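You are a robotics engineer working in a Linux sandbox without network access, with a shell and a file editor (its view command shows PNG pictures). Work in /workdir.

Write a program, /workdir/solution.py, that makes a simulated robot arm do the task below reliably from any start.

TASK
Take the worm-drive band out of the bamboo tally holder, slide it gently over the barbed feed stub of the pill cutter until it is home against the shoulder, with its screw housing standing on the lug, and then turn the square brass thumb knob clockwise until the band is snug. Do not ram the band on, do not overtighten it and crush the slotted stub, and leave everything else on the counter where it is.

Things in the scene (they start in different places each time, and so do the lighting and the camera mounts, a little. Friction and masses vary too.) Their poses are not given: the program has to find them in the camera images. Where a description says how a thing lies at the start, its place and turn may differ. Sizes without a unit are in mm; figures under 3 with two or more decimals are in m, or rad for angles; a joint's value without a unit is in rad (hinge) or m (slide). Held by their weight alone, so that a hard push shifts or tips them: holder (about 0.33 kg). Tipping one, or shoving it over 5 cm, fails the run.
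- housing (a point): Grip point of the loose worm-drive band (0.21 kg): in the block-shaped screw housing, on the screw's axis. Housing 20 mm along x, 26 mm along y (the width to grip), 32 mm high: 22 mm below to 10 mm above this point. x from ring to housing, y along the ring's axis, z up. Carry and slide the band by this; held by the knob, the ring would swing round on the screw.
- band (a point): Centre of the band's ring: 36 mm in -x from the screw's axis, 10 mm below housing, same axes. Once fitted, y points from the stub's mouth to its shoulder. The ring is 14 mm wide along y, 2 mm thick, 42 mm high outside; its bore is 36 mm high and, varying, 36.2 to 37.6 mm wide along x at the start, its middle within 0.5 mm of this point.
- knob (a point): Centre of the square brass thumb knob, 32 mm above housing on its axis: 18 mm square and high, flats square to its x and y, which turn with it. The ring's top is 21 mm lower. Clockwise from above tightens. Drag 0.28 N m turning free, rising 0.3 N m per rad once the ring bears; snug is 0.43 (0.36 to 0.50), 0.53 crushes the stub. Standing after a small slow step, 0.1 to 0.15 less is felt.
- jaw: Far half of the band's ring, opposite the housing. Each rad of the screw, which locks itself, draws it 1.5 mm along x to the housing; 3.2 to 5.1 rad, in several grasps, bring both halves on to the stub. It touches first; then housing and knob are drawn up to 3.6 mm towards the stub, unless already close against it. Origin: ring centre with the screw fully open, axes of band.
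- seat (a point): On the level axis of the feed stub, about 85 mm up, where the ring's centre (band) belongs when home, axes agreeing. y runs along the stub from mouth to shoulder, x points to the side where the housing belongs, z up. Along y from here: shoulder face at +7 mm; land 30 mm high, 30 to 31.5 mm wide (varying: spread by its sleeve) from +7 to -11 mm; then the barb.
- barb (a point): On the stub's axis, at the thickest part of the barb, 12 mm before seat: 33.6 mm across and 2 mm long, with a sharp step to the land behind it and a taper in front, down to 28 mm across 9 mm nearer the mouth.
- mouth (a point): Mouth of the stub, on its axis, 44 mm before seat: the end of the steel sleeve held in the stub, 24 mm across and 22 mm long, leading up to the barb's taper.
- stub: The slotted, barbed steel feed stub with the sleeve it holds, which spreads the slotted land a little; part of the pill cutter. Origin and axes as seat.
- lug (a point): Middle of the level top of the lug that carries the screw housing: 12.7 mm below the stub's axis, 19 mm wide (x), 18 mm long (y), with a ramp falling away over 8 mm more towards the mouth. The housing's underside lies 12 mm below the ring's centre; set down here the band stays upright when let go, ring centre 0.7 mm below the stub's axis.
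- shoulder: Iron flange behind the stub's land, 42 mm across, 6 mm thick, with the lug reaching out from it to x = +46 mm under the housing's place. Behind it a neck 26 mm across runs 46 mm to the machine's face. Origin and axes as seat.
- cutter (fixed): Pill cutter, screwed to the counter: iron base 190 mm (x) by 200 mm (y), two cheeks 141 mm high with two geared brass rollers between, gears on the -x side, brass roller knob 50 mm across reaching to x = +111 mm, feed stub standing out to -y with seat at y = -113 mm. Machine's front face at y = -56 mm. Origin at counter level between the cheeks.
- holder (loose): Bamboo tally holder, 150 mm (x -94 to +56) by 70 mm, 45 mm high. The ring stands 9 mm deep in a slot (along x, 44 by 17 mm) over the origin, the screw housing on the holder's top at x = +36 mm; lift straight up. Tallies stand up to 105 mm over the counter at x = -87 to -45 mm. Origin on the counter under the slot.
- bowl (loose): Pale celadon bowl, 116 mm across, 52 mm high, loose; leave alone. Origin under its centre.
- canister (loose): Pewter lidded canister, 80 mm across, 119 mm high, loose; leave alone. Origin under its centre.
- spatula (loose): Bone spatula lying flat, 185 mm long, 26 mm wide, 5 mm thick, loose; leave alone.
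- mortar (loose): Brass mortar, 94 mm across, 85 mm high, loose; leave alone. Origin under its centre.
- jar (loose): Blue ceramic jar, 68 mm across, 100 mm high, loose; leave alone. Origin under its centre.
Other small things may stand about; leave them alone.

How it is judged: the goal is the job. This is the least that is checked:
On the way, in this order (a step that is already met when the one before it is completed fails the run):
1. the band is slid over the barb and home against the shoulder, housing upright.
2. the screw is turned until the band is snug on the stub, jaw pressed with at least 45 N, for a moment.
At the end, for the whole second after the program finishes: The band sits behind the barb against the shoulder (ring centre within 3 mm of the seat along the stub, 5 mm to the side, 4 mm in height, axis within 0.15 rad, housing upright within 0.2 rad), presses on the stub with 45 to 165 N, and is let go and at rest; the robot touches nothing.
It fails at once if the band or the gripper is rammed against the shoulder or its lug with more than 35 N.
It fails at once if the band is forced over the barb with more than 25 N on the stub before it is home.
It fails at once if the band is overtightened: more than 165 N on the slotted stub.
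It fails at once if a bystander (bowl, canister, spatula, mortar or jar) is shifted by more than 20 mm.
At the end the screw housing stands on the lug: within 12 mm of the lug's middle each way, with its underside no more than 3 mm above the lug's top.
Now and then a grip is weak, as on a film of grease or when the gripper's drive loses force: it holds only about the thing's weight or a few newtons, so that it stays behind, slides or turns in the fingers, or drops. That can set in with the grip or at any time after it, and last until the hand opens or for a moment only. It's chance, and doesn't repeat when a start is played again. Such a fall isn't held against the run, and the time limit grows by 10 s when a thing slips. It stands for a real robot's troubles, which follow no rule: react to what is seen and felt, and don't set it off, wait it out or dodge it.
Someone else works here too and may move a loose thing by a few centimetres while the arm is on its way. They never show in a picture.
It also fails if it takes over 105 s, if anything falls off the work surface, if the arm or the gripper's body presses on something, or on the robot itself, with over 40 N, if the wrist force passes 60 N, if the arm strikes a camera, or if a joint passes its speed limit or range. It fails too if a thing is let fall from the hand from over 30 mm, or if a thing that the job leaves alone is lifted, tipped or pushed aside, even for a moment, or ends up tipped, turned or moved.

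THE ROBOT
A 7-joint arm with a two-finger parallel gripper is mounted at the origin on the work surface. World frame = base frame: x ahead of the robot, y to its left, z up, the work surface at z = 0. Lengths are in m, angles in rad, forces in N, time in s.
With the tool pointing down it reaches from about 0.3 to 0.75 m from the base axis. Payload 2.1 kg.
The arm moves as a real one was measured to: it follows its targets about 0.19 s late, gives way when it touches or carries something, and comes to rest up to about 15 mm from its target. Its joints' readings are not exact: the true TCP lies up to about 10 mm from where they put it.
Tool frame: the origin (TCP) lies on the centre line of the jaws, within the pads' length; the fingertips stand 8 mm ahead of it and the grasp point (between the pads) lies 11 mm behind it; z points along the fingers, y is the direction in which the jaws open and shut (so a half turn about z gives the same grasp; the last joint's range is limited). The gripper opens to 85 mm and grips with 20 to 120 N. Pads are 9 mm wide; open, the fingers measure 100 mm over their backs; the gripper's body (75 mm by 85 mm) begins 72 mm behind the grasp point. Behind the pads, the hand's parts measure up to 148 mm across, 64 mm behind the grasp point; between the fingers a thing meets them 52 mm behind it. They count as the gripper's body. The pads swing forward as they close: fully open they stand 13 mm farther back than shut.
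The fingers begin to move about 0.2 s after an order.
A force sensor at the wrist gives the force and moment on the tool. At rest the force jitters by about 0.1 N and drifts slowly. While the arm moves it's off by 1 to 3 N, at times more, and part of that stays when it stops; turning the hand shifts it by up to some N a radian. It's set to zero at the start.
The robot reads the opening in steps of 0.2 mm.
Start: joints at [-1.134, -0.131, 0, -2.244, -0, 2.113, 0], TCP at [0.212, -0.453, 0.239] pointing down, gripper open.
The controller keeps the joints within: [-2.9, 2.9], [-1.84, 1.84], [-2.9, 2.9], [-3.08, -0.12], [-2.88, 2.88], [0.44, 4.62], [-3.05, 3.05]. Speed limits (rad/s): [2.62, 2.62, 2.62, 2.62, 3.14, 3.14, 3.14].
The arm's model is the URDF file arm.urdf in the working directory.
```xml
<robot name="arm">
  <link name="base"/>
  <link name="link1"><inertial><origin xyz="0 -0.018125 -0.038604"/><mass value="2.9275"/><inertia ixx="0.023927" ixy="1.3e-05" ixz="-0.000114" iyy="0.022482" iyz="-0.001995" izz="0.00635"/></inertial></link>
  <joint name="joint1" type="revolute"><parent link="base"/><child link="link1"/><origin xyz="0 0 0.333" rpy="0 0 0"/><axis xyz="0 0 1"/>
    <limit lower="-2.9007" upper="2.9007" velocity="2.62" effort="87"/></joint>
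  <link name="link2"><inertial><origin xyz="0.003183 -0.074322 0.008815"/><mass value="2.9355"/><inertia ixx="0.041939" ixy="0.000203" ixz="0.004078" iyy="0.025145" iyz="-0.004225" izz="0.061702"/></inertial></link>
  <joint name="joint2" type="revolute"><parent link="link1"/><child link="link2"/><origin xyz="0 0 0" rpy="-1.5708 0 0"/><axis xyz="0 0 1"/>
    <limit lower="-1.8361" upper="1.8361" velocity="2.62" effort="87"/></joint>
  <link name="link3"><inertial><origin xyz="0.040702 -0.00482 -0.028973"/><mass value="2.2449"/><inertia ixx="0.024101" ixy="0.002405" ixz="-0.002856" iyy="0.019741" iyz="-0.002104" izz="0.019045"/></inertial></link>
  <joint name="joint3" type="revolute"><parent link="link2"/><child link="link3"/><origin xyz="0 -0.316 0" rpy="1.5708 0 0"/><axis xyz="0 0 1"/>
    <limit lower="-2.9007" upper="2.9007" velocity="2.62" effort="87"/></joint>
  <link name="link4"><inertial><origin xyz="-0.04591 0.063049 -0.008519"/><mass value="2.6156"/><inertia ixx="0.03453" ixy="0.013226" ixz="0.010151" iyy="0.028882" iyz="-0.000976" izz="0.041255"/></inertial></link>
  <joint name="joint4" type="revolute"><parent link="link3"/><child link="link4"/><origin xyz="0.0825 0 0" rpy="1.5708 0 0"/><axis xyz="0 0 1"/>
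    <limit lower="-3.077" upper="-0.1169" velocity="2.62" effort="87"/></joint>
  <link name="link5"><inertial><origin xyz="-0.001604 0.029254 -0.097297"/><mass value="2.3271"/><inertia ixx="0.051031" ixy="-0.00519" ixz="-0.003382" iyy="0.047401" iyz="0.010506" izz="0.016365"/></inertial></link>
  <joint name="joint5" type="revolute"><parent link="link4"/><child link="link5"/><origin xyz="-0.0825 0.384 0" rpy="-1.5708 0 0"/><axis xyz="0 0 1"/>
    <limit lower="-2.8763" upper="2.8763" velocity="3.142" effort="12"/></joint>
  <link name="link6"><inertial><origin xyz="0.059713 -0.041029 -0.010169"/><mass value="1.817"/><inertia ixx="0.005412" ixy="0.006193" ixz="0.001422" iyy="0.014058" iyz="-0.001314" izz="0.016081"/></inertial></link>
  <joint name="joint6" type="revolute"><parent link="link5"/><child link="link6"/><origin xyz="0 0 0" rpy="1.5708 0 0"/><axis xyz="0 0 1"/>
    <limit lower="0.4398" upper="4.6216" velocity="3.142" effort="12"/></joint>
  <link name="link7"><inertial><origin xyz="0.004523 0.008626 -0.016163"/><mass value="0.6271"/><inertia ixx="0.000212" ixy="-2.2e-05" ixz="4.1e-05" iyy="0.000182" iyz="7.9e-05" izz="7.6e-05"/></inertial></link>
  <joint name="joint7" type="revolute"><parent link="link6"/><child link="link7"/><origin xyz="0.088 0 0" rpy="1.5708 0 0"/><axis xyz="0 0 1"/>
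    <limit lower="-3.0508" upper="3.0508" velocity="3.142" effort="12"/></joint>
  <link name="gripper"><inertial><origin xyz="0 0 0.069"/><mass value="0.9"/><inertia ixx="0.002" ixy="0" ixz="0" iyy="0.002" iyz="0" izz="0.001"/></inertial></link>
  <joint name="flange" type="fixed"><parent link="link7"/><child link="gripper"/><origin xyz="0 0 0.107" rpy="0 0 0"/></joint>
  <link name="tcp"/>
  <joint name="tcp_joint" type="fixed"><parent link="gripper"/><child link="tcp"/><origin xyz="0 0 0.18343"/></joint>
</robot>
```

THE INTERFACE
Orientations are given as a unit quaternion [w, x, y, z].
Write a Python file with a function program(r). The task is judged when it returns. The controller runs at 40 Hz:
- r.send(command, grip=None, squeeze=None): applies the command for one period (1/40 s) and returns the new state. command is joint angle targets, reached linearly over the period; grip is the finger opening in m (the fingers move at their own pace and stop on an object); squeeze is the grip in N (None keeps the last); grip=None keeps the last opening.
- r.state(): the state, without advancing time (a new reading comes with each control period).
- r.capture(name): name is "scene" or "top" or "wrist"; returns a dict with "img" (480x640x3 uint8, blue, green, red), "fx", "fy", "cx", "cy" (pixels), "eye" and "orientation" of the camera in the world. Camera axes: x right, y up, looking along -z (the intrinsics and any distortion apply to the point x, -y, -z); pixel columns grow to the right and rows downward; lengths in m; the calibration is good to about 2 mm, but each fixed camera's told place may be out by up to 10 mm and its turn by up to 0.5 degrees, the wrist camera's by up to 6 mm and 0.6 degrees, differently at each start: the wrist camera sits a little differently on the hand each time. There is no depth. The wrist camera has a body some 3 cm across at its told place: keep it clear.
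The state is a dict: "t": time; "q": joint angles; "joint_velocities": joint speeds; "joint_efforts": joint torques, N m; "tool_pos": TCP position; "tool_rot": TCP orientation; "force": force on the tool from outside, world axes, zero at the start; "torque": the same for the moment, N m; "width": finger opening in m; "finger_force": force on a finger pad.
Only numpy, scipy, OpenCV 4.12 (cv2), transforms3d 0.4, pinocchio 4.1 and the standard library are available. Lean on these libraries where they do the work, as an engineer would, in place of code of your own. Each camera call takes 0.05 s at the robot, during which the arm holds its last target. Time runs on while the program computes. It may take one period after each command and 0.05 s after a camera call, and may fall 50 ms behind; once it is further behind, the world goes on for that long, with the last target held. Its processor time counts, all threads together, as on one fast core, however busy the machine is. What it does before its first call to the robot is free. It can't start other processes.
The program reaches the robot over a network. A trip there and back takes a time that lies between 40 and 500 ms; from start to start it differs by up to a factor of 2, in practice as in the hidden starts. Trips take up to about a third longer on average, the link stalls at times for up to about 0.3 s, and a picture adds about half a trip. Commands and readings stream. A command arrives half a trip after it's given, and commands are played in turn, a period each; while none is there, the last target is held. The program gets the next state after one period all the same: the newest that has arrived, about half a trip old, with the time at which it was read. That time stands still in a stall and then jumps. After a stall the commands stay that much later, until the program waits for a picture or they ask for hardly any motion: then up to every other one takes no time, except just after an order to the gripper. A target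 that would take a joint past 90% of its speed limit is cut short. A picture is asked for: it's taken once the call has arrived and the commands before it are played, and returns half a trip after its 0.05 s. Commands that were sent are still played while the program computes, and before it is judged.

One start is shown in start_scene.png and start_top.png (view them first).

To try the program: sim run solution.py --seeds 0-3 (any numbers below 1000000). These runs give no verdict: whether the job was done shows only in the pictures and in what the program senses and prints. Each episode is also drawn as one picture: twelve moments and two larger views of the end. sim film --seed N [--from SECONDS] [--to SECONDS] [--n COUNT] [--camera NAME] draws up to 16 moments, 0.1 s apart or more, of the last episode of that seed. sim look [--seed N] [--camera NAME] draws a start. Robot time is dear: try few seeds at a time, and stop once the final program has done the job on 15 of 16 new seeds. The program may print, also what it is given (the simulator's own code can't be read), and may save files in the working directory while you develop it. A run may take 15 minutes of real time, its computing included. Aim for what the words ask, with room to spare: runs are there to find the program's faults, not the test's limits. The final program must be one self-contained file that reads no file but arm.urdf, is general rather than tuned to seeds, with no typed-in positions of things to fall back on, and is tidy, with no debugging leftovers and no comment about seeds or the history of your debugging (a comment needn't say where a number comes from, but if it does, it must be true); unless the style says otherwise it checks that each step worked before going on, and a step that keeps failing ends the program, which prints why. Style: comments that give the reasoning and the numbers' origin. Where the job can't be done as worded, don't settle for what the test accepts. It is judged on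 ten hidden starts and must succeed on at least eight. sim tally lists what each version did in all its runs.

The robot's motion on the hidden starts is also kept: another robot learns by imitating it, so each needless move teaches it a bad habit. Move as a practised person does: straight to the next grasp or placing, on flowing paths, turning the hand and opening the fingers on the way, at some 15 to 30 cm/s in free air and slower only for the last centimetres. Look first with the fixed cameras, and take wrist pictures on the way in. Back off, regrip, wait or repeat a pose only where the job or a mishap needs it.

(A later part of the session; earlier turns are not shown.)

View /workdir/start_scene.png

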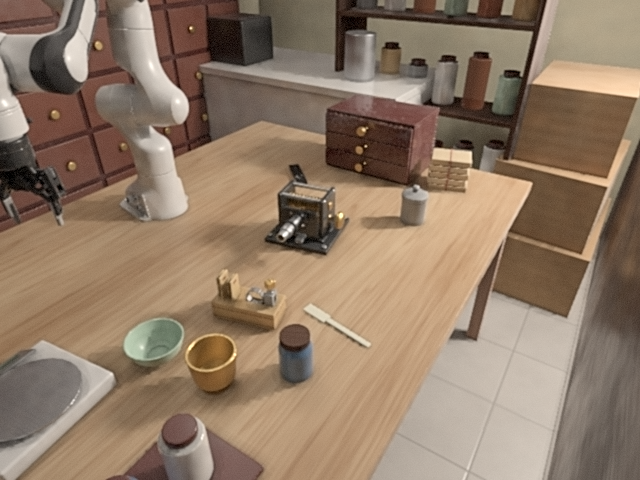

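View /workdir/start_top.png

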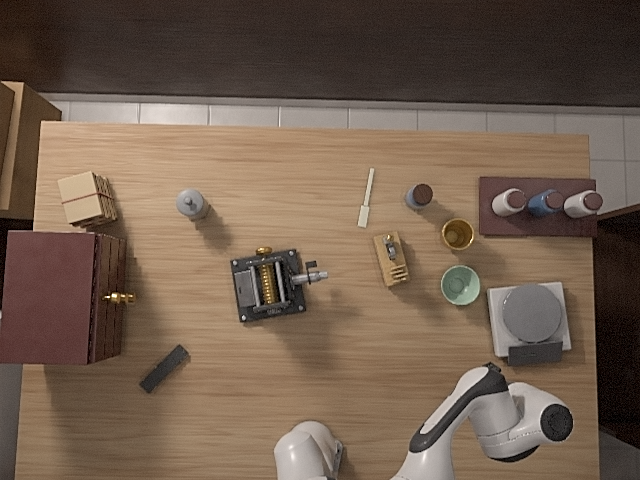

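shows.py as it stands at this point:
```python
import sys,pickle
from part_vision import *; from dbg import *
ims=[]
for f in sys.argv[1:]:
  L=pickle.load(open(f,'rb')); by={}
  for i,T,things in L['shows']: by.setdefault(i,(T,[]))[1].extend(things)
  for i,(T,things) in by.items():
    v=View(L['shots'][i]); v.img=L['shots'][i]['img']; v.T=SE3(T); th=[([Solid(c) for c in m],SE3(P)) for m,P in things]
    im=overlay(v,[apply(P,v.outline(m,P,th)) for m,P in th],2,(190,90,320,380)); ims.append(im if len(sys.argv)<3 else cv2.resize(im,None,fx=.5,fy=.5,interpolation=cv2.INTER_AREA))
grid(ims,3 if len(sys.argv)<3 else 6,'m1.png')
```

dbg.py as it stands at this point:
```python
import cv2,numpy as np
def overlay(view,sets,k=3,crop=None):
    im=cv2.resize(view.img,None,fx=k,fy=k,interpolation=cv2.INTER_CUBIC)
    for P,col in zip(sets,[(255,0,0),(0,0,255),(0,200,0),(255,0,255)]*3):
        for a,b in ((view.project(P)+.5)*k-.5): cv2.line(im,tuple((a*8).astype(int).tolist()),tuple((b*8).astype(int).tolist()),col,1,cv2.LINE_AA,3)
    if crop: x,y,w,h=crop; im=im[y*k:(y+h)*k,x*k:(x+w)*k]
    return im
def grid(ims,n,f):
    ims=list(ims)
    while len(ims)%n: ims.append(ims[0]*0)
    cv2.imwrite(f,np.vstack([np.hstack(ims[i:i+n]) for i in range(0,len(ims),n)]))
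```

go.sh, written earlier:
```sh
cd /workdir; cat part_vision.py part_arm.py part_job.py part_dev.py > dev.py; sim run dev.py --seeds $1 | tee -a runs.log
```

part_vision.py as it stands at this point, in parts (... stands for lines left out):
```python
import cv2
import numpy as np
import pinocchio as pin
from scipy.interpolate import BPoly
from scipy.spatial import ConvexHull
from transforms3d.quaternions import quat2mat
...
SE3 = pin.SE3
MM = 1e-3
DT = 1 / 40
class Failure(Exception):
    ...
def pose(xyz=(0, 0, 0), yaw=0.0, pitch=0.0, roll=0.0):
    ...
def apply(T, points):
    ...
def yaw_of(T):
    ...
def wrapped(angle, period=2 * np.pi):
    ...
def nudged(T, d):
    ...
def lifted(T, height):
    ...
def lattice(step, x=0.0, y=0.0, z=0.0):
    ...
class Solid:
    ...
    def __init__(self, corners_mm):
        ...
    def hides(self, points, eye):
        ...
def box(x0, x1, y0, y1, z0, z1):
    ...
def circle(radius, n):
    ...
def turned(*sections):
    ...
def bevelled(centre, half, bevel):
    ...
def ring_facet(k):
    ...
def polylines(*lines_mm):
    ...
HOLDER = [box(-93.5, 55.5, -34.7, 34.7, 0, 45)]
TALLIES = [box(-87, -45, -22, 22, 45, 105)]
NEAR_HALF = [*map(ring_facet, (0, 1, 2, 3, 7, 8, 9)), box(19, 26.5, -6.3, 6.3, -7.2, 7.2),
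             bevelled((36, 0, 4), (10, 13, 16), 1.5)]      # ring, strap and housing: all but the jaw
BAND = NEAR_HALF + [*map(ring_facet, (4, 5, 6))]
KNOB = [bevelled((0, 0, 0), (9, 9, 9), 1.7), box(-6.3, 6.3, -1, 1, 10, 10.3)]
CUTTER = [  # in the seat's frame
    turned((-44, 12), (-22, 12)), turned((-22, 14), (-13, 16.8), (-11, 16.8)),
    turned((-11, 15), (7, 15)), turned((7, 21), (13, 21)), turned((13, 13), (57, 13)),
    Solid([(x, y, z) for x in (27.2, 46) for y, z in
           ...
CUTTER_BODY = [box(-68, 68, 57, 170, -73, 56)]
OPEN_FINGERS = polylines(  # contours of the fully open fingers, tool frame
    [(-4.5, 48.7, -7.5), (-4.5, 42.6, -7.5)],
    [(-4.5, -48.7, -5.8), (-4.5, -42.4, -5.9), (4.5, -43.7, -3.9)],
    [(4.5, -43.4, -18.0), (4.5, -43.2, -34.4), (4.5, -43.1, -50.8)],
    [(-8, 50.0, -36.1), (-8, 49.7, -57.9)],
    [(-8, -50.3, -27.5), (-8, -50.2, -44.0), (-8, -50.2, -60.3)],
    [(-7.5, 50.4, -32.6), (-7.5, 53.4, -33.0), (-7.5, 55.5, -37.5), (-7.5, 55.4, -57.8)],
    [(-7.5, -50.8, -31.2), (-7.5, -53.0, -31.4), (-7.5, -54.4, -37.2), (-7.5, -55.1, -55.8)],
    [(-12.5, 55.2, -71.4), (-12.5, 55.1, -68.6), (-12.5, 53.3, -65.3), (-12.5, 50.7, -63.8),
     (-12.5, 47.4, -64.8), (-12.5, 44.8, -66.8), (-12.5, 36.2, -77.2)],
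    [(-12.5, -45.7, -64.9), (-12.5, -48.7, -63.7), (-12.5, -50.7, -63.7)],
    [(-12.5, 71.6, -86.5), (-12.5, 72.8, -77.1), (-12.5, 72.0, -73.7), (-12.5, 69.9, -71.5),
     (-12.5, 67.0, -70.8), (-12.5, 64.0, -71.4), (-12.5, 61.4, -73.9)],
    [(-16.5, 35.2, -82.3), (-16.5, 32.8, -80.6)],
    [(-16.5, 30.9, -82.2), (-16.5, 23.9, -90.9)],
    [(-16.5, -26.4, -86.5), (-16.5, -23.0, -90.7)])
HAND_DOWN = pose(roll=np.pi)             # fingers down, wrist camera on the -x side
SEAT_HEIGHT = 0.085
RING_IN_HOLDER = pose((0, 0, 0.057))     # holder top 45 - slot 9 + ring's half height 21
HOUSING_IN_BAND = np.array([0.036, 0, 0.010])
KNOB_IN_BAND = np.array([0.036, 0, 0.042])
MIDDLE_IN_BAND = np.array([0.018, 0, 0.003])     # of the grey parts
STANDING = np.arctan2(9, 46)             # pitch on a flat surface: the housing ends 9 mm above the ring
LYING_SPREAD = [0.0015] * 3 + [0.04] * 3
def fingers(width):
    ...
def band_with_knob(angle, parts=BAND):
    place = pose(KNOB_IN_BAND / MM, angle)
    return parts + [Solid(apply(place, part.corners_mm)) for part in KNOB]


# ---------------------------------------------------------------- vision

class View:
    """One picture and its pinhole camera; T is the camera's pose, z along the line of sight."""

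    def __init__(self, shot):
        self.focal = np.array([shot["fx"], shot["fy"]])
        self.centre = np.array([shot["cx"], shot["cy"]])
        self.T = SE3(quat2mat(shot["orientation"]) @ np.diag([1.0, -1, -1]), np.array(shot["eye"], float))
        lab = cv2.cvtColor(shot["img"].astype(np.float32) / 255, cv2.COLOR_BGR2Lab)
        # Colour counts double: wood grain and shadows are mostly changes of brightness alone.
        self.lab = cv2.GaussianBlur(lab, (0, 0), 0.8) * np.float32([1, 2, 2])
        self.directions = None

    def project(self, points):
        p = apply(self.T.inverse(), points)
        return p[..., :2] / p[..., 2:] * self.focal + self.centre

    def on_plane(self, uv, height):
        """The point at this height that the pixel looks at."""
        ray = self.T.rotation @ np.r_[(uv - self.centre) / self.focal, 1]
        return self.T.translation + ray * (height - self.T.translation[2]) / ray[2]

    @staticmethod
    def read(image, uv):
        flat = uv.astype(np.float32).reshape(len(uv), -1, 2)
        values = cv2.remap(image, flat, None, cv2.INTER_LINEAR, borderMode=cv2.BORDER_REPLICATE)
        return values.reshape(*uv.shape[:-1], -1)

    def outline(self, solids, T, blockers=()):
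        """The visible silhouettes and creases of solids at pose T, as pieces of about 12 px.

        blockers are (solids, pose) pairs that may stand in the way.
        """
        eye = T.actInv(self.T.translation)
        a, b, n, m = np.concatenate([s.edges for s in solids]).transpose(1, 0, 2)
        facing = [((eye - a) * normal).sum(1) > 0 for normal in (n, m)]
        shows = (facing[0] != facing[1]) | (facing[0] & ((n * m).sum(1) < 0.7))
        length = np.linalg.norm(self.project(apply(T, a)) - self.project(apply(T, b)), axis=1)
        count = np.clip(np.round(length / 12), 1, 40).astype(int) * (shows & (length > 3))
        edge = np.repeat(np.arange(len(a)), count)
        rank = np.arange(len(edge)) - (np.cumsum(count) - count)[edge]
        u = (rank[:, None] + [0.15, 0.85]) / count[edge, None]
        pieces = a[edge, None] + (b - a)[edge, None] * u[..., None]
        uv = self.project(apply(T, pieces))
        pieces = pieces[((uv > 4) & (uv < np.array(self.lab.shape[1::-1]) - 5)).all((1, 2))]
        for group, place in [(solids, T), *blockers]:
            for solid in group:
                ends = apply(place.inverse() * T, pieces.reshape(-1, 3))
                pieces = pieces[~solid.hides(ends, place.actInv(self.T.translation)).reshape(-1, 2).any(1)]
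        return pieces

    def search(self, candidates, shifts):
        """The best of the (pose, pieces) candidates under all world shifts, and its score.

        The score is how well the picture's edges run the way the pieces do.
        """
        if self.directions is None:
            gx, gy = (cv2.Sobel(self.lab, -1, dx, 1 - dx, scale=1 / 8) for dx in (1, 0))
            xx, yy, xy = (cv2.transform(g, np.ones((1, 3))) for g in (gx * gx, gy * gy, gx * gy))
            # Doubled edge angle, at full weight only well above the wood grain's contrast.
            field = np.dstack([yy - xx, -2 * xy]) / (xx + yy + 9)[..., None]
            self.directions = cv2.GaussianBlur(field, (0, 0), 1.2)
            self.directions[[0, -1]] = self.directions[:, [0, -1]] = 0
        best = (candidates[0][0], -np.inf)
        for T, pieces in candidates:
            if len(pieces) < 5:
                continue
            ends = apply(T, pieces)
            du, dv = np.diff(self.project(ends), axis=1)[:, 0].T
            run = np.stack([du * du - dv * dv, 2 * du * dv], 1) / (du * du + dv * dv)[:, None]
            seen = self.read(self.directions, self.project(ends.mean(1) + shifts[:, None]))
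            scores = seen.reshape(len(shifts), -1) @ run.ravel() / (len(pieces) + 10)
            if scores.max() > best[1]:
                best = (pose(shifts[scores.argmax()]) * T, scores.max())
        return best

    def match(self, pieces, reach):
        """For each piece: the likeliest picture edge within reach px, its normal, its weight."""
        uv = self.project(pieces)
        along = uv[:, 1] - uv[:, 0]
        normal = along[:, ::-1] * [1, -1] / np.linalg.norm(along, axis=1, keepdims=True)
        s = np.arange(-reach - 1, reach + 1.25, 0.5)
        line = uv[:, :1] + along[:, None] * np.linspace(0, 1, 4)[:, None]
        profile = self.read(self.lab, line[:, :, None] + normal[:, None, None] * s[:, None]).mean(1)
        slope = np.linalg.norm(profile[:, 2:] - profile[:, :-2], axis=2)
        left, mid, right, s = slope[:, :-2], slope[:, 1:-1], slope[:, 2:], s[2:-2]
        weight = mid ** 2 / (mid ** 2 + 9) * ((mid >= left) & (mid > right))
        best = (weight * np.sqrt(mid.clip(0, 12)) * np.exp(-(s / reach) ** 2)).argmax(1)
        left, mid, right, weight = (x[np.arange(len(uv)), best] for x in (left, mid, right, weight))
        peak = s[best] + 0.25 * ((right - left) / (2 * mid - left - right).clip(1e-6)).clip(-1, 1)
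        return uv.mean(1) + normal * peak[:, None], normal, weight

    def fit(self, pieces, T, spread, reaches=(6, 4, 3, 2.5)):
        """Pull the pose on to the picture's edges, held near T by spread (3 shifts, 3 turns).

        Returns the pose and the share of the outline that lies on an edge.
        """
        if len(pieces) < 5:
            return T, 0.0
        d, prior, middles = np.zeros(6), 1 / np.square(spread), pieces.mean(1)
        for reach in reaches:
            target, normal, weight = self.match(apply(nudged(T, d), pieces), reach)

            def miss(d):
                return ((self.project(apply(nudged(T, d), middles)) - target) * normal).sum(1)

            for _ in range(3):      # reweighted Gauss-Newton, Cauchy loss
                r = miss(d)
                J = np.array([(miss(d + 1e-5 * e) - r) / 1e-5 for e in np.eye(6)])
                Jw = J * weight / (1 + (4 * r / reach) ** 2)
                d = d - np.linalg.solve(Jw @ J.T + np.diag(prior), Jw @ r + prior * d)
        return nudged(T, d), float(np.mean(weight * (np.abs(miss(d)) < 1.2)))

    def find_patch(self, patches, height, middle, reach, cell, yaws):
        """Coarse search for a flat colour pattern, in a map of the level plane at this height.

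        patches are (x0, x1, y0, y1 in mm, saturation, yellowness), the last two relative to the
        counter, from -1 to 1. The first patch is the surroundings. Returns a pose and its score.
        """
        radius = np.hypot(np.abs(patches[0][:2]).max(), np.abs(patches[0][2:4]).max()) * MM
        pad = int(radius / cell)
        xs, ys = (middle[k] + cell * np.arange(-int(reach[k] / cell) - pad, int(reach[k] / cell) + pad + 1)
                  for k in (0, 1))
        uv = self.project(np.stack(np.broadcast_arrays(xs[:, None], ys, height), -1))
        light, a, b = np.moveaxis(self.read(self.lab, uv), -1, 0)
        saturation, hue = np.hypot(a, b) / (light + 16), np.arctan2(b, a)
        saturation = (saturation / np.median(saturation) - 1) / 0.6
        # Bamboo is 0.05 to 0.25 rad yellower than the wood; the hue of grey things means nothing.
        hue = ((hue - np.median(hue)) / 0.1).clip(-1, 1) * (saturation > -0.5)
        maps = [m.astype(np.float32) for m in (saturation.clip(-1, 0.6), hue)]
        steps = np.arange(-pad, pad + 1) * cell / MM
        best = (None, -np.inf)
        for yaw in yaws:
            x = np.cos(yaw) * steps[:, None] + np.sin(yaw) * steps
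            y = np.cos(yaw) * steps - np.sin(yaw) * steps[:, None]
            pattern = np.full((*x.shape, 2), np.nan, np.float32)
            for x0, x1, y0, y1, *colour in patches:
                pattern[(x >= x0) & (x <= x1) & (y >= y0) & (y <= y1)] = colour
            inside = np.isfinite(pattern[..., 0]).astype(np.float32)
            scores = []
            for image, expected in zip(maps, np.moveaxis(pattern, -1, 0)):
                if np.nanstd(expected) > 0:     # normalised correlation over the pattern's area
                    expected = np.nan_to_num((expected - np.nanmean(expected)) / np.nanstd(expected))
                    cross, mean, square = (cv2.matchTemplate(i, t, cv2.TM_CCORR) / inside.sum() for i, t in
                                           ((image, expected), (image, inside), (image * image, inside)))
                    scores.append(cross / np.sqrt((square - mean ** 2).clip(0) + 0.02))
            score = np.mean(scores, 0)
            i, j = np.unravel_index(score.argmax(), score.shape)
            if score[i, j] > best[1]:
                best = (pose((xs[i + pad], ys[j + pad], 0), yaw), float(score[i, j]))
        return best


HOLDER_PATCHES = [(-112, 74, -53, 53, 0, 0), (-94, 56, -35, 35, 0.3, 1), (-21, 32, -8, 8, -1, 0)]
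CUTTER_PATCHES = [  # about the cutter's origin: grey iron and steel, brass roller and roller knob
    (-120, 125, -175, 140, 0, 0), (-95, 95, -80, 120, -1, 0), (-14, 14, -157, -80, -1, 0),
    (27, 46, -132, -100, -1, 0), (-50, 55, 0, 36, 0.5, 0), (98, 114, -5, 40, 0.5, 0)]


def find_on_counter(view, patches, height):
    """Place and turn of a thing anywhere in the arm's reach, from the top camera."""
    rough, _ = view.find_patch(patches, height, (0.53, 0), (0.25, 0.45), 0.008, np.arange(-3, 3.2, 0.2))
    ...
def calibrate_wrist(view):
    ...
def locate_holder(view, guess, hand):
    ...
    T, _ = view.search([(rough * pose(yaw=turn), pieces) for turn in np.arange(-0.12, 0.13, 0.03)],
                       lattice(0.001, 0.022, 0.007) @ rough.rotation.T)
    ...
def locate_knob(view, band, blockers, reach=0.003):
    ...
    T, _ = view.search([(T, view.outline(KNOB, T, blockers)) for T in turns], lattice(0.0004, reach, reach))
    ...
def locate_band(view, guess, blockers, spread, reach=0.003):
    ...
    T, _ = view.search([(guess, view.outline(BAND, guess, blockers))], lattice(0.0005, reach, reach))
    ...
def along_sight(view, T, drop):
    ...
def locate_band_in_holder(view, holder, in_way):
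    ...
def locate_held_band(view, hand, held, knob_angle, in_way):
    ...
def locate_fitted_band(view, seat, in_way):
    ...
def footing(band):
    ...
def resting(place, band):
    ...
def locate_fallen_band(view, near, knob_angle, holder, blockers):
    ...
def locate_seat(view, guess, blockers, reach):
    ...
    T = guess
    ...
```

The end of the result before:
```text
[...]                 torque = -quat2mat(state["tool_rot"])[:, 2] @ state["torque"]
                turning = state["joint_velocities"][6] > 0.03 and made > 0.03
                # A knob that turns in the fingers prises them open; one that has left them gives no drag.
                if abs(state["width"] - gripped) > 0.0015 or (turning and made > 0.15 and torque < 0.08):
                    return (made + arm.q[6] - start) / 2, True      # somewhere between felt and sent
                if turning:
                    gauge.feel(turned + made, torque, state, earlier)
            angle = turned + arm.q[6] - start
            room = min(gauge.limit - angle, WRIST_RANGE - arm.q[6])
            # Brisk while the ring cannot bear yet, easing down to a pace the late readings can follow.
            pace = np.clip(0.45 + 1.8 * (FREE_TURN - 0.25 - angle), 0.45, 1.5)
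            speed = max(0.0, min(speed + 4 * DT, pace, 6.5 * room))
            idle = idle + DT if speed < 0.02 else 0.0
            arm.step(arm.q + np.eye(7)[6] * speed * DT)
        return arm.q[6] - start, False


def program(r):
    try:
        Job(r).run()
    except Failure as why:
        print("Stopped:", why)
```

```bash
cd /workdir && sim run solution.py --seeds 200-203 | tee -a runs.log
```

```text
seed 200: ran (30.21 s, 1.27 s of it while the program computed)
  peaks (forces smoothed over 0.04 s; joint_speed as a share of its limit): {'wrist_N': 12.97, 'joint_speed': 0.59}
  printed:
    Done: snug after 4.9 rad, 0.14 N m above the free drag, 0.4 mm from the shoulder
seed 201: ran (30.28 s, 1.48 s of it while the program computed)
  peaks (forces smoothed over 0.04 s; joint_speed as a share of its limit): {'wrist_N': 13.9, 'joint_speed': 0.59}
  printed:
    Done: snug after 4.9 rad, 0.14 N m above the free drag, 0.0 mm from the shoulder
seed 202: ran (22.12 s, 6.11 s of it while the program computed)
  peaks (forces smoothed over 0.04 s; joint_speed as a share of its limit): {'wrist_N': 4.47, 'joint_speed': 0.59}
  printed:
    Trying again: the band is not where it was
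    Trying again: the band is not where it was
    Stopped: the band has fallen where the hand cannot take it
seed 203: ran (26.05 s, 1.3 s of it while the program computed)
  peaks (forces smoothed over 0.04 s; joint_speed as a share of its limit): {'wrist_N': 13.21, 'joint_speed': 0.6}
  printed:
    Done: snug after 3.9 rad, 0.14 N m above the free drag, 0.5 mm from the shoulder
seed 200 drawn, picture: /workdir/pics/film_35_200.png
seed 201 drawn, picture: /workdir/pics/film_35_201.png
seed 202 drawn, picture: /workdir/pics/film_35_202.png
seed 203 drawn, picture: /workdir/pics/film_35_203.png
4 run
```

View /workdir/pics/film_35_202.png

```bash
cd /workdir && sh go.sh 202 | grep -v "look err"; python3 shows.py $(ls -t d/run_*.pkl | head -1)
```

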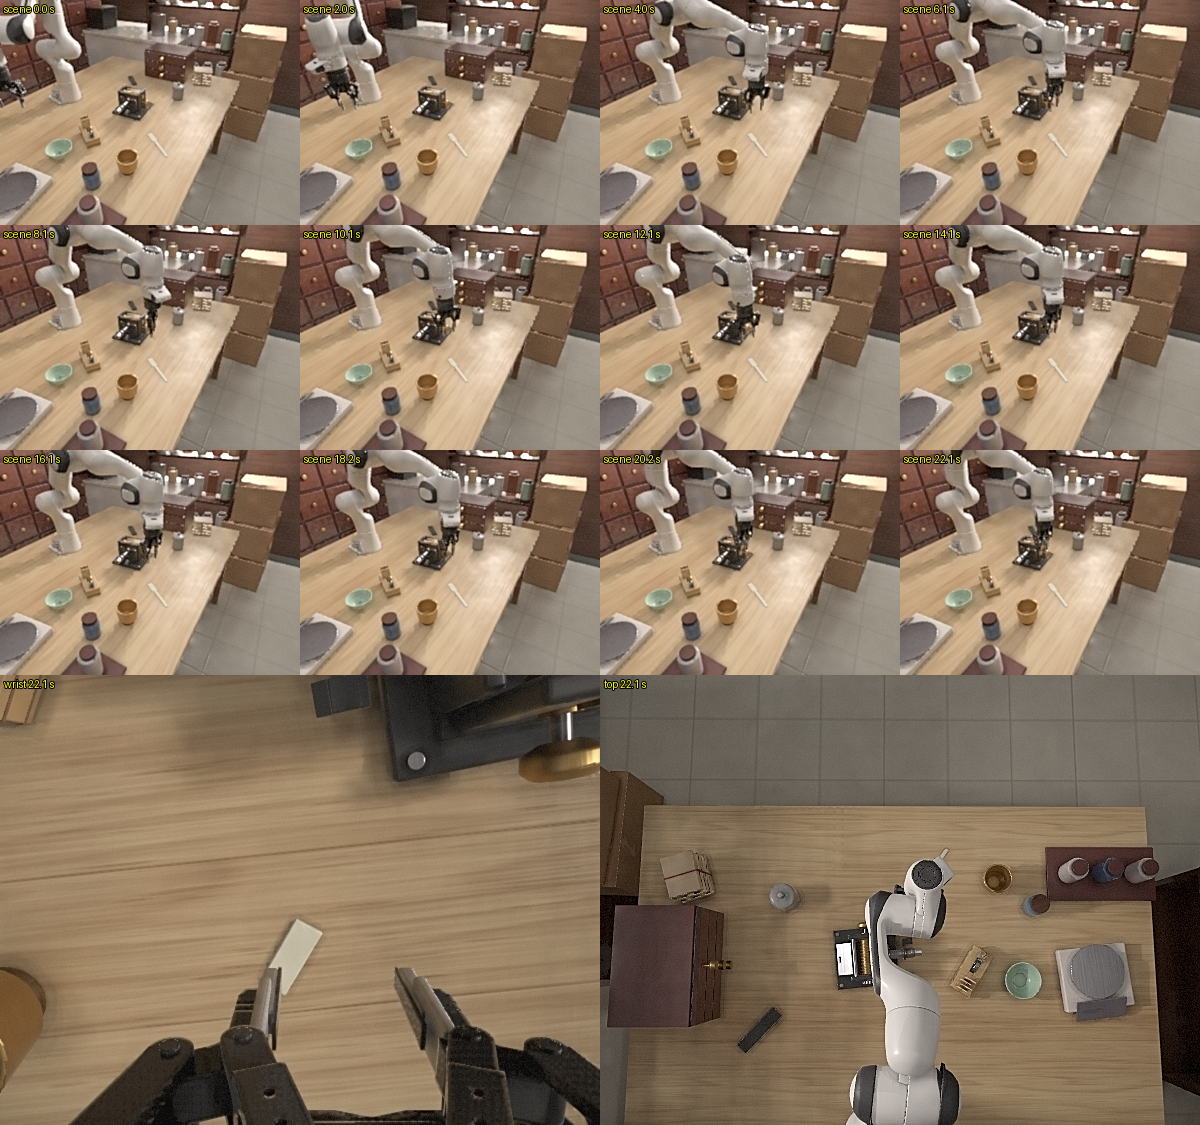

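```text
seed 202: ran (22.7 s, 6.74 s of it while the program computed)
  peaks (forces smoothed over 0.04 s; joint_speed as a share of its limit): {'wrist_N': 4.46, 'joint_speed': 0.59}
  printed:
    0.0 survey 0.321 0.8514 0.8464 <677.0 -83.0 0.0|0.000 0.000 -0.600> <463.5 -40.2 85.0|0.000 -0.000 0.120>
    3.8 holder 0.01199 <667.6 -93.3 0.6|-0.000 -0.001 -0.608> band 0.2428 <0.9 0.6 53.2|0.024 -0.018 -0.012>
    Trying again: the band is not where it was
    5.5 holder 0.01417 <664.4 -97.0 -0.2|-0.001 -0.001 -0.606> band 0.3196 <1.9 -2.3 52.7|-0.014 -0.015 0.015>
    5.5 fallen 0.4578 <667.7 -104.3 91.5|1.788 1.471 1.174>
    10.9 lying 0.1138 <663.9 -109.9 91.7|2.267 1.509 1.693>
    Trying again: the band is not where it was
    14.3 holder 0.01132 <663.8 -99.9 -0.1|-0.000 -0.001 -0.609> band 0.3613 <1.6 -2.3 53.7|-0.033 -0.024 0.023>
    14.3 fallen 0.3236 <691.5 -117.8 66.7|-0.023 0.222 2.647>
    16.4 holder 0.01164 <663.9 -101.4 -0.2|0.000 -0.000 -0.610> band 0.3578 <0.7 -1.0 53.6|-0.034 -0.023 0.024>
    16.4 fallen 0.3153 <690.6 -117.2 66.1|-0.030 0.197 2.642>
    19.0 holder 0.01693 <646.7 -83.6 1.2|-0.001 -0.000 -0.734> band 0.1979 <-1.4 -0.9 55.1|-0.007 0.005 -0.009>
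    19.0 fallen 0.6397 <484.6 -55.7 45.9|-1.474 1.519 1.768>
    Stopped: the band has fallen where the hand cannot take it
    d/run_224158213.pkl
seed 202 drawn, picture: /workdir/pics/film_36_202.png
1 run
```

```bash
cd /workdir && ls; ls pics | head -50 | tr '\n' ' '; ls d | head -60 | tr '\n' ' '; grep -l find_on_counter *.py; time sim look --seed 300 --camera top
```

```text
__pycache__
arm.urdf
build.sh
cal0.py
cal1.py
cal2.py
cal3.py
cal4.py
cal5.py
cal6.py
d
dbg.py
dev.py
emu.py
emu.sh
go.sh
head.txt
ident.py
look
m1.png
m2.png
models.py
mont.py
p0.py
p1.py
part_arm.py
part_dev.py
part_emu.py
part_job.py
part_vision.py
pics
runs.log
shows.py
solution.py
start_scene.png
start_top.png
t1.py
t2.py
t3.py
t4.py
t5.py
t6.py
t7.py
t8.py
t9.py
ta.py
tb.py
tc.py
tq.py
tr.py
vis.py
weak.py
z.py
film_14_4.png film_14_5.png film_14_6.png film_14_7.png film_14_8.png film_14_9.png film_15_4.png film_16_6.png film_17_10.png film_18_11.png film_19_12.png film_21_11.png film_21_12.png film_22_12.png film_26_100.png film_26_101.png film_26_102.png film_26_103.png film_27_103.png film_28_103.png film_29_9.png film_30_103.png film_31_6.png film_35_200.png film_35_201.png film_35_202.png film_35_203.png film_36_202.png film_3_0.png film_4_0.png film_5_0.png film_8_1.png film_8_2.png film_8_3.png look_1.png look_10.png look_11.png look_12.png look_13.png look_14.png look_15.png look_16.png look_17.png look_18.png look_19.png look_2.png look_20.png look_21.png look_22.png look_23.png c0.pkl c2.pkl run_222022121.pkl run_222142847.pkl run_222387248.pkl run_222387649.pkl run_222397826.pkl run_222602673.pkl run_222606283.pkl run_222611749.pkl run_222613667.pkl run_222638117.pkl run_222642812.pkl run_223032983.pkl run_223082122.pkl run_223162062.pkl run_223269810.pkl run_223294393.pkl run_223447607.pkl run_223480657.pkl run_223631392.pkl run_223734281.pkl run_223881240.pkl run_223916405.pkl run_224028786.pkl run_224068751.pkl run_224158213.pkl start_17992212194.pkl start_17992212197.pkl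 x0.pkl dev.py
emu.py
part_job.py
part_vision.py
solution.py
t1.py
picture: /workdir/pics/look_65.png

real	0m2.143s
user	0m0.026s
sys	0m0.008s
```

```bash
cd /workdir && cat t1.py; ls look | head -5; python3 -c "
import pickle,glob,cv2,numpy as np
print(cv2.imread('pics/look_65.png').shape)
for f in sorted(glob.glob('d/run_*'))[-8:]:
    s=pickle.load(open(f,'rb'))['shots'][0]; print(s['name'],np.round(s['eye'],3),np.round(s['orientation'],3),s['fx'],s['cx'])
"
for s in $(seq 300 369) 202; do p=$(sim look --seed $s --camera top | awk '{print $2}'); cp $p look/top_$s.png; done; ls look | wc -l
```

```text
from part_vision import *; from dbg import *
import pickle,glob,time
np.set_printoptions(linewidth=200,suppress=True,precision=1)
d=pickle.load(open(sorted(glob.glob('d/start*'))[0],'rb'))
ims=[]
for s in range(30):
    c=dict(d['top']); c['img']=cv2.imread(f'look/top_{s}.png'); v=View(c); v.img=c['img']; t=time.process_time()
    H,a=find_on_counter(v,HOLDER_PATCHES,.045); C,b=find_on_counter(v,CUTTER_PATCHES,.05)
    print(s,round(a,2),round(b,2),round(time.process_time()-t,2),H.translation*1e3,round(yaw_of(H),2),C.translation*1e3,round(yaw_of(C),2)); S=C*pose((0,-.113,.085))
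    ims.append(overlay(v,[apply(H,v.outline(HOLDER,H)),apply(S,v.outline(CUTTER,S))],1,(150,130,320,240)))
grid(ims,6,'m1.png'); ims=[]
log,p=pickle.load(open('/workdir/d/x0.pkl','rb')); o,X=pickle.load(open('d/c2.pkl','rb')); X=SE3(X)
for s in range(16):
    c=dict(d['wrist']); c['img']=cv2.imread(f'look/wrist_{s}.png'); v=View(c); v.img=c['img']; v.T=X; t=time.process_time()
    Y,q=calibrate_wrist(v); E=X.inverse()*Y; print(s,round(q,2),E.translation*1e3,pin.log3(E.rotation)*1e3,round(time.process_time()-t,2)); v.T=Y
    ims.append(overlay(v,[OPEN_FINGERS],1,(0,280,640,200)))
grid(ims,3,'m2.png')
top_0.png
top_1.png
top_10.png
top_11.png
top_12.png
(480, 640, 3)
top [ 0.413 -0.002  1.667] [-0.704 -0.046  0.039  0.708] 541.9560684177133 317.66704813947956
top [0.426 0.013 1.649] [ 0.707  0.039 -0.045 -0.705] 541.9560684177133 317.66704813947956
top [ 0.428 -0.     1.64 ] [-0.702 -0.039  0.034  0.711] 541.9560684177133 317.66704813947956
top [ 0.428 -0.     1.64 ] [-0.702 -0.039  0.034  0.711] 541.9560684177133 317.66704813947956
top [0.421 0.008 1.662] [-0.695 -0.045  0.046  0.716] 541.9560684177133 317.66704813947956
top [ 0.428 -0.     1.64 ] [-0.702 -0.039  0.034  0.711] 541.9560684177133 317.66704813947956
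top [ 0.444 -0.007  1.651] [ 0.711  0.037 -0.041 -0.701] 541.9560684177133 317.66704813947956
top [0.427 0.002 1.65 ] [ 0.706  0.041 -0.049 -0.705] 541.9560684177133 317.66704813947956
117
```

```bash
cd /workdir && cat > td.py <<'EOF'
from part_vision import *; from dbg import *
import pickle,glob,time,sys
np.set_printoptions(linewidth=200,suppress=True,precision=0)
d=pickle.load(open(sorted(glob.glob('d/start*'))[0],'rb'))
seeds=list(range(30))+list(range(300,370))+[202]
R=[]
for s in seeds:
    c=dict(d['top']); c['img']=cv2.imread(f'look/top_{s}.png'); v=View(c); v.img=c['img']
    H,a=find_on_counter(v,HOLDER_PATCHES,.045); C,b=find_on_counter(v,CUTTER_PATCHES,.05)
    R.append((a,s,b,H,C,v))
R.sort(key=lambda r:r[0]); ims=[]
print('cutter min',sorted(round(r[2],2) for r in R)[:6])
rel=np.array([np.r_[(r[4].inverse()*r[3]).translation[:2]*1e3,100*yaw_of(r[4].inverse()*r[3]),r[3].translation[:2]*1e3,100*yaw_of(r[3]),r[4].translation[:2]*1e3,100*yaw_of(r[4])] for r in R])
print(np.percentile(rel,[0,3,50,97,100],axis=0))
for a,s,b,H,C,v in R[:18]:
    print(s,round(a,2),round(b,2),H.translation*1e3,round(yaw_of(H),2))
    ims.append(overlay(v,[apply(H,v.outline(HOLDER,H))],2,(310,170,150,190)))
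grid(ims,6,'m1.png')
EOF
python3 td.py
```

View /workdir/m1.png

```text
cutter min [0.75, 0.76, 0.77, 0.77, 0.77, 0.78]
[[-300. -623. -268.  333. -440. -300.  407.   56.  -28.]
 [-230. -577.  -72.  373. -339.  -68.  426.   67.  -24.]
 [ -72. -367.    0.  487. -205.    0.  565.  184.   -4.]
 [ 171. -205.   72.  655.  -56.   56.  674.  325.   24.]
 [ 213.  574.  308.  671.  -21.   68.  693.  344.  308.]]
300 0.28 0.81 [ 655. -160.    0.] -2.8
311 0.3 0.8 [ 436. -232.    0.] -0.2
337 0.3 0.85 [ 527. -440.    0.] -3.0
202 0.33 0.85 [655. -56.   0.] -0.64
353 0.33 0.83 [ 511. -237.    0.] -0.44
331 0.35 0.85 [ 482. -275.    0.] -0.08
354 0.37 0.78 [ 631. -216.    0.] -0.16
313 0.41 0.85 [ 567. -251.    0.] 0.68
18 0.45 0.85 [ 493. -152.    0.] 0.04
326 0.46 0.84 [ 442. -160.    0.] 0.4
23 0.48 0.84 [ 554. -240.    0.] -0.44
368 0.48 0.86 [ 469. -120.    0.] 0.32
365 0.49 0.83 [ 378. -171.    0.] 0.44
350 0.5 0.82 [ 333. -243.    0.] -0.68
24 0.53 0.84 [ 394. -224.    0.] -0.36
327 0.55 0.83 [ 546. -221.    0.] 0.4
320 0.55 0.82 [ 562. -245.    0.] -0.36
16 0.55 0.83 [ 570. -229.    0.] -0.04
```

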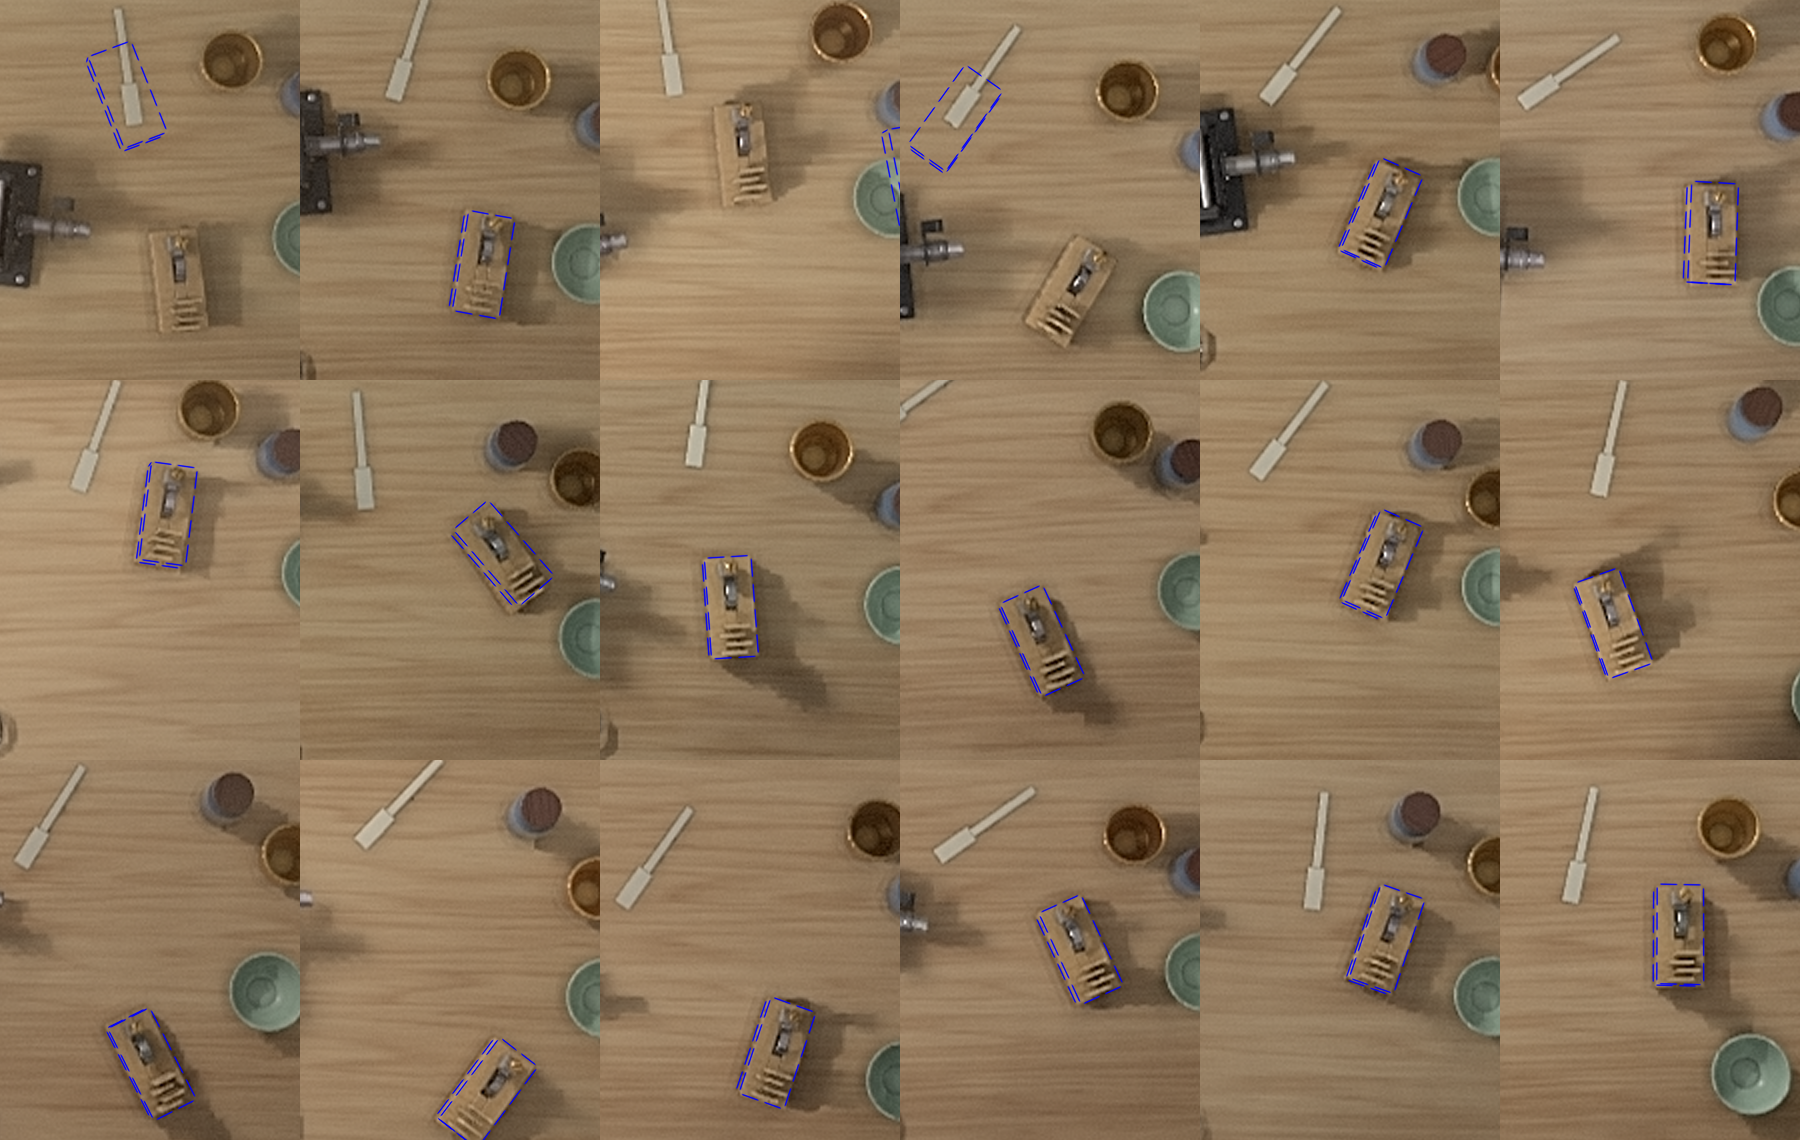

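```bash
cd /workdir && python3 - <<'EOF'
s=open('part_vision.py').read()
s=s.replace('''        self.directions = None

''','''        self.gradients = [cv2.Sobel(self.lab, -1, dx, 1 - dx, scale=1 / 8) for dx in (1, 0)]
        self.directions = None

''',0)
s=s.replace('''        maps = [m.astype(np.float32) for m in (saturation.clip(-1, 0.6), hue)]
''','''        # Edges count in full from well above the wood grain's contrast, and are spread over a cell.
        steep = sum(cv2.Sobel(self.lab[..., 0], -1, dx, 1 - dx, scale=1 / 8) ** 2 for dx in (1, 0))
        spacing = np.linalg.norm(np.diff(uv[len(xs) // 2, len(ys) // 2:][:2], axis=0))
        edges = self.read(cv2.GaussianBlur(steep / (steep + G0), (0, 0), spacing / 2), uv)[..., 0]
        maps = [m.astype(np.float32) for m in (saturation.clip(-1, 0.6), hue, EG * edges)]
''')
s=s.replace("pattern = np.full((*x.shape, 2)","pattern = np.full((*x.shape, 3)")
s=s.replace('''HOLDER_PATCHES = [(-112, 74, -53, 53, 0, 0), (-94, 56, -35, 35, 0.3, 1), (-21, 32, -8, 8, -1, 0)]''','''G0, EG = 4, 1
HOLDER_PATCHES = [  # counter, rim, top, tallies, about the band, ring and housing, knob
    (-116, 78, -57, 57, 0, 0, 0), (-98, 60, -39, 39, 0.15, 0.5, 0.5), (-90, 52, -31, 31, 0.3, 1, 0.2),
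    (-90, -42, -25, 25, 0.3, 1, 1), (-25, 50, -13, 13, 0.3, 1, 1), (-21, 28, -8, 8, -1, 0, 1),
    (28, 46, -9, 9, 0.6, 1, 1)]''')
s=s.replace('''    (-120, 125, -175, 140, 0, 0), (-95, 95, -80, 120, -1, 0), (-14, 14, -157, -80, -1, 0),
    (27, 46, -132, -100, -1, 0), (-50, 55, 0, 36, 0.5, 0), (98, 114, -5, 40, 0.5, 0)]''','''    (-120, 125, -175, 140, 0, 0, 0), (-95, 95, -80, 120, -1, 0, 0), (-14, 14, -157, -80, -1, 0, 0),
    (27, 46, -132, -100, -1, 0, 0), (-50, 55, 0, 36, 0.5, 0, 0), (98, 114, -5, 40, 0.5, 0, 0)]''')
open('part_vision.py','w').write(s)
EOF
cat > te.py <<'EOF'
import pickle,glob,time,sys
src=open('part_vision.py').read().replace("            i, j = np.unravel_index(score.argmax()","            ALL.append((np.array(scores),xs[pad:-pad],ys[pad:-pad],yaw))\n            i, j = np.unravel_index(score.argmax()")
ALL=[]; exec(src)
np.set_printoptions(linewidth=200,suppress=True,precision=2)
d=pickle.load(open(sorted(glob.glob('d/start*'))[0],'rb'))
seeds=list(range(30))+list(range(300,370))+[202]
V=[]
for s in seeds:
    c=dict(d['top']); c['img']=cv2.imread(f'look/top_{s}.png'); v=View(c); v.img=c['img']; V.append(v)
for G0,EG in eval(sys.argv[1]):
  res={}
  for s,v in zip(seeds,V):
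    ALL.clear(); t=time.process_time(); H,a=find_on_counter(v,HOLDER_PATCHES,.045); t=time.process_time()-t
    A=ALL[:31]; sc=np.array([x[0] for x in A]); xs,ys=A[0][1:3]; yaws=np.array([x[3] for x in A])
    far=(np.hypot(xs[:,None]-H.translation[0],ys-H.translation[1])>0.04)[None]|(abs(wrapped(yaws-yaw_of(H)))>.6)[:,None,None]
    for w in ((1,1,1),(1,.5,1),(1,0,1),(1,.5,2),(0,0,1),(1,0,0)):
      m=np.tensordot(np.array(w)/sum(w),sc,(0,1)); res.setdefault(w,[]).append((m[~far].max()-m[far].max(),m[~far].max(),s))
  for w,r in res.items(): r.sort(); print(G0,EG,w,[(round(float(a),2),round(float(b),2),s) for a,b,s in r[:5]],'median %.2f'%r[50][0],'%.2fs'%t)
EOF
python3 te.py "[(4,1),(1.5,1),(9,2)]"
```

```text
4 1 (1, 1, 1) [(0.03, 0.31, 300), (0.05, 0.31, 337), (0.06, 0.33, 202), (0.06, 0.37, 331), (0.09, 0.35, 311)] median 0.22 0.42s
4 1 (1, 0.5, 1) [(-0.05, 0.31, 300), (0.11, 0.49, 368), (0.11, 0.39, 337), (0.11, 0.41, 353), (0.11, 0.44, 331)] median 0.20 0.42s
4 1 (1, 0, 1) [(-0.18, 0.33, 300), (0.08, 0.42, 352), (0.09, 0.46, 4), (0.09, 0.45, 10), (0.1, 0.48, 359)] median 0.16 0.42s
4 1 (1, 0.5, 2) [(-0.09, 0.33, 300), (0.08, 0.45, 353), (0.08, 0.46, 354), (0.09, 0.46, 202), (0.1, 0.44, 311)] median 0.19 0.42s
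4 1 (0, 0, 1) [(-0.11, 0.42, 300), (-0.06, 0.47, 329), (-0.06, 0.5, 350), (-0.05, 0.48, 4), (-0.05, 0.44, 0)] median 0.03 0.42s
4 1 (1, 0, 0) [(-0.22, 0.29, 300), (-0.03, 0.46, 338), (-0.03, 0.46, 347), (-0.03, 0.49, 2), (-0.02, 0.46, 11)] median 0.07 0.42s
1.5 1 (1, 1, 1) [(0.03, 0.3, 337), (0.04, 0.3, 300), (0.05, 0.31, 202), (0.06, 0.35, 331), (0.08, 0.34, 311)] median 0.22 0.43s
1.5 1 (1, 0.5, 1) [(-0.04, 0.31, 300), (0.1, 0.36, 337), (0.1, 0.4, 202), (0.1, 0.4, 353), (0.1, 0.48, 368)] median 0.20 0.43s
1.5 1 (1, 0, 1) [(-0.16, 0.32, 300), (0.06, 0.47, 313), (0.07, 0.44, 4), (0.08, 0.46, 359), (0.08, 0.42, 352)] median 0.15 0.43s
1.5 1 (1, 0.5, 2) [(-0.07, 0.33, 300), (0.05, 0.42, 353), (0.06, 0.43, 354), (0.07, 0.43, 202), (0.08, 0.44, 331)] median 0.17 0.43s
1.5 1 (0, 0, 1) [(-0.1, 0.44, 300), (-0.09, 0.44, 4), (-0.08, 0.45, 365), (-0.08, 0.45, 329), (-0.07, 0.47, 350)] median -0.00 0.43s
1.5 1 (1, 0, 0) [(-0.22, 0.29, 300), (-0.03, 0.46, 338), (-0.03, 0.46, 347), (-0.03, 0.49, 2), (-0.02, 0.46, 11)] median 0.07 0.43s
9 2 (1, 1, 1) [(0.02, 0.33, 300), (0.06, 0.35, 337), (0.07, 0.36, 202), (0.07, 0.4, 331), (0.09, 0.38, 311)] median 0.24 0.43s
9 2 (1, 0.5, 1) [(-0.07, 0.34, 300), (0.12, 0.52, 368), (0.12, 0.42, 337), (0.12, 0.45, 202), (0.12, 0.48, 331)] median 0.22 0.43s
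9 2 (1, 0, 1) [(-0.2, 0.35, 300), (0.09, 0.46, 10), (0.09, 0.44, 352), (0.1, 0.5, 4), (0.1, 0.47, 11)] median 0.18 0.43s
9 2 (1, 0.5, 2) [(-0.11, 0.36, 300), (0.1, 0.51, 354), (0.1, 0.5, 20), (0.11, 0.51, 202), (0.11, 0.5, 353)] median 0.20 0.43s
9 2 (0, 0, 1) [(-0.15, 0.48, 300), (-0.06, 0.53, 329), (-0.06, 0.52, 352), (-0.05, 0.51, 0), (-0.05, 0.57, 350)] median 0.05 0.43s
9 2 (1, 0, 0) [(-0.22, 0.29, 300), (-0.03, 0.46, 338), (-0.03, 0.46, 347), (-0.03, 0.49, 2), (-0.02, 0.46, 11)] median 0.07 0.43s
```

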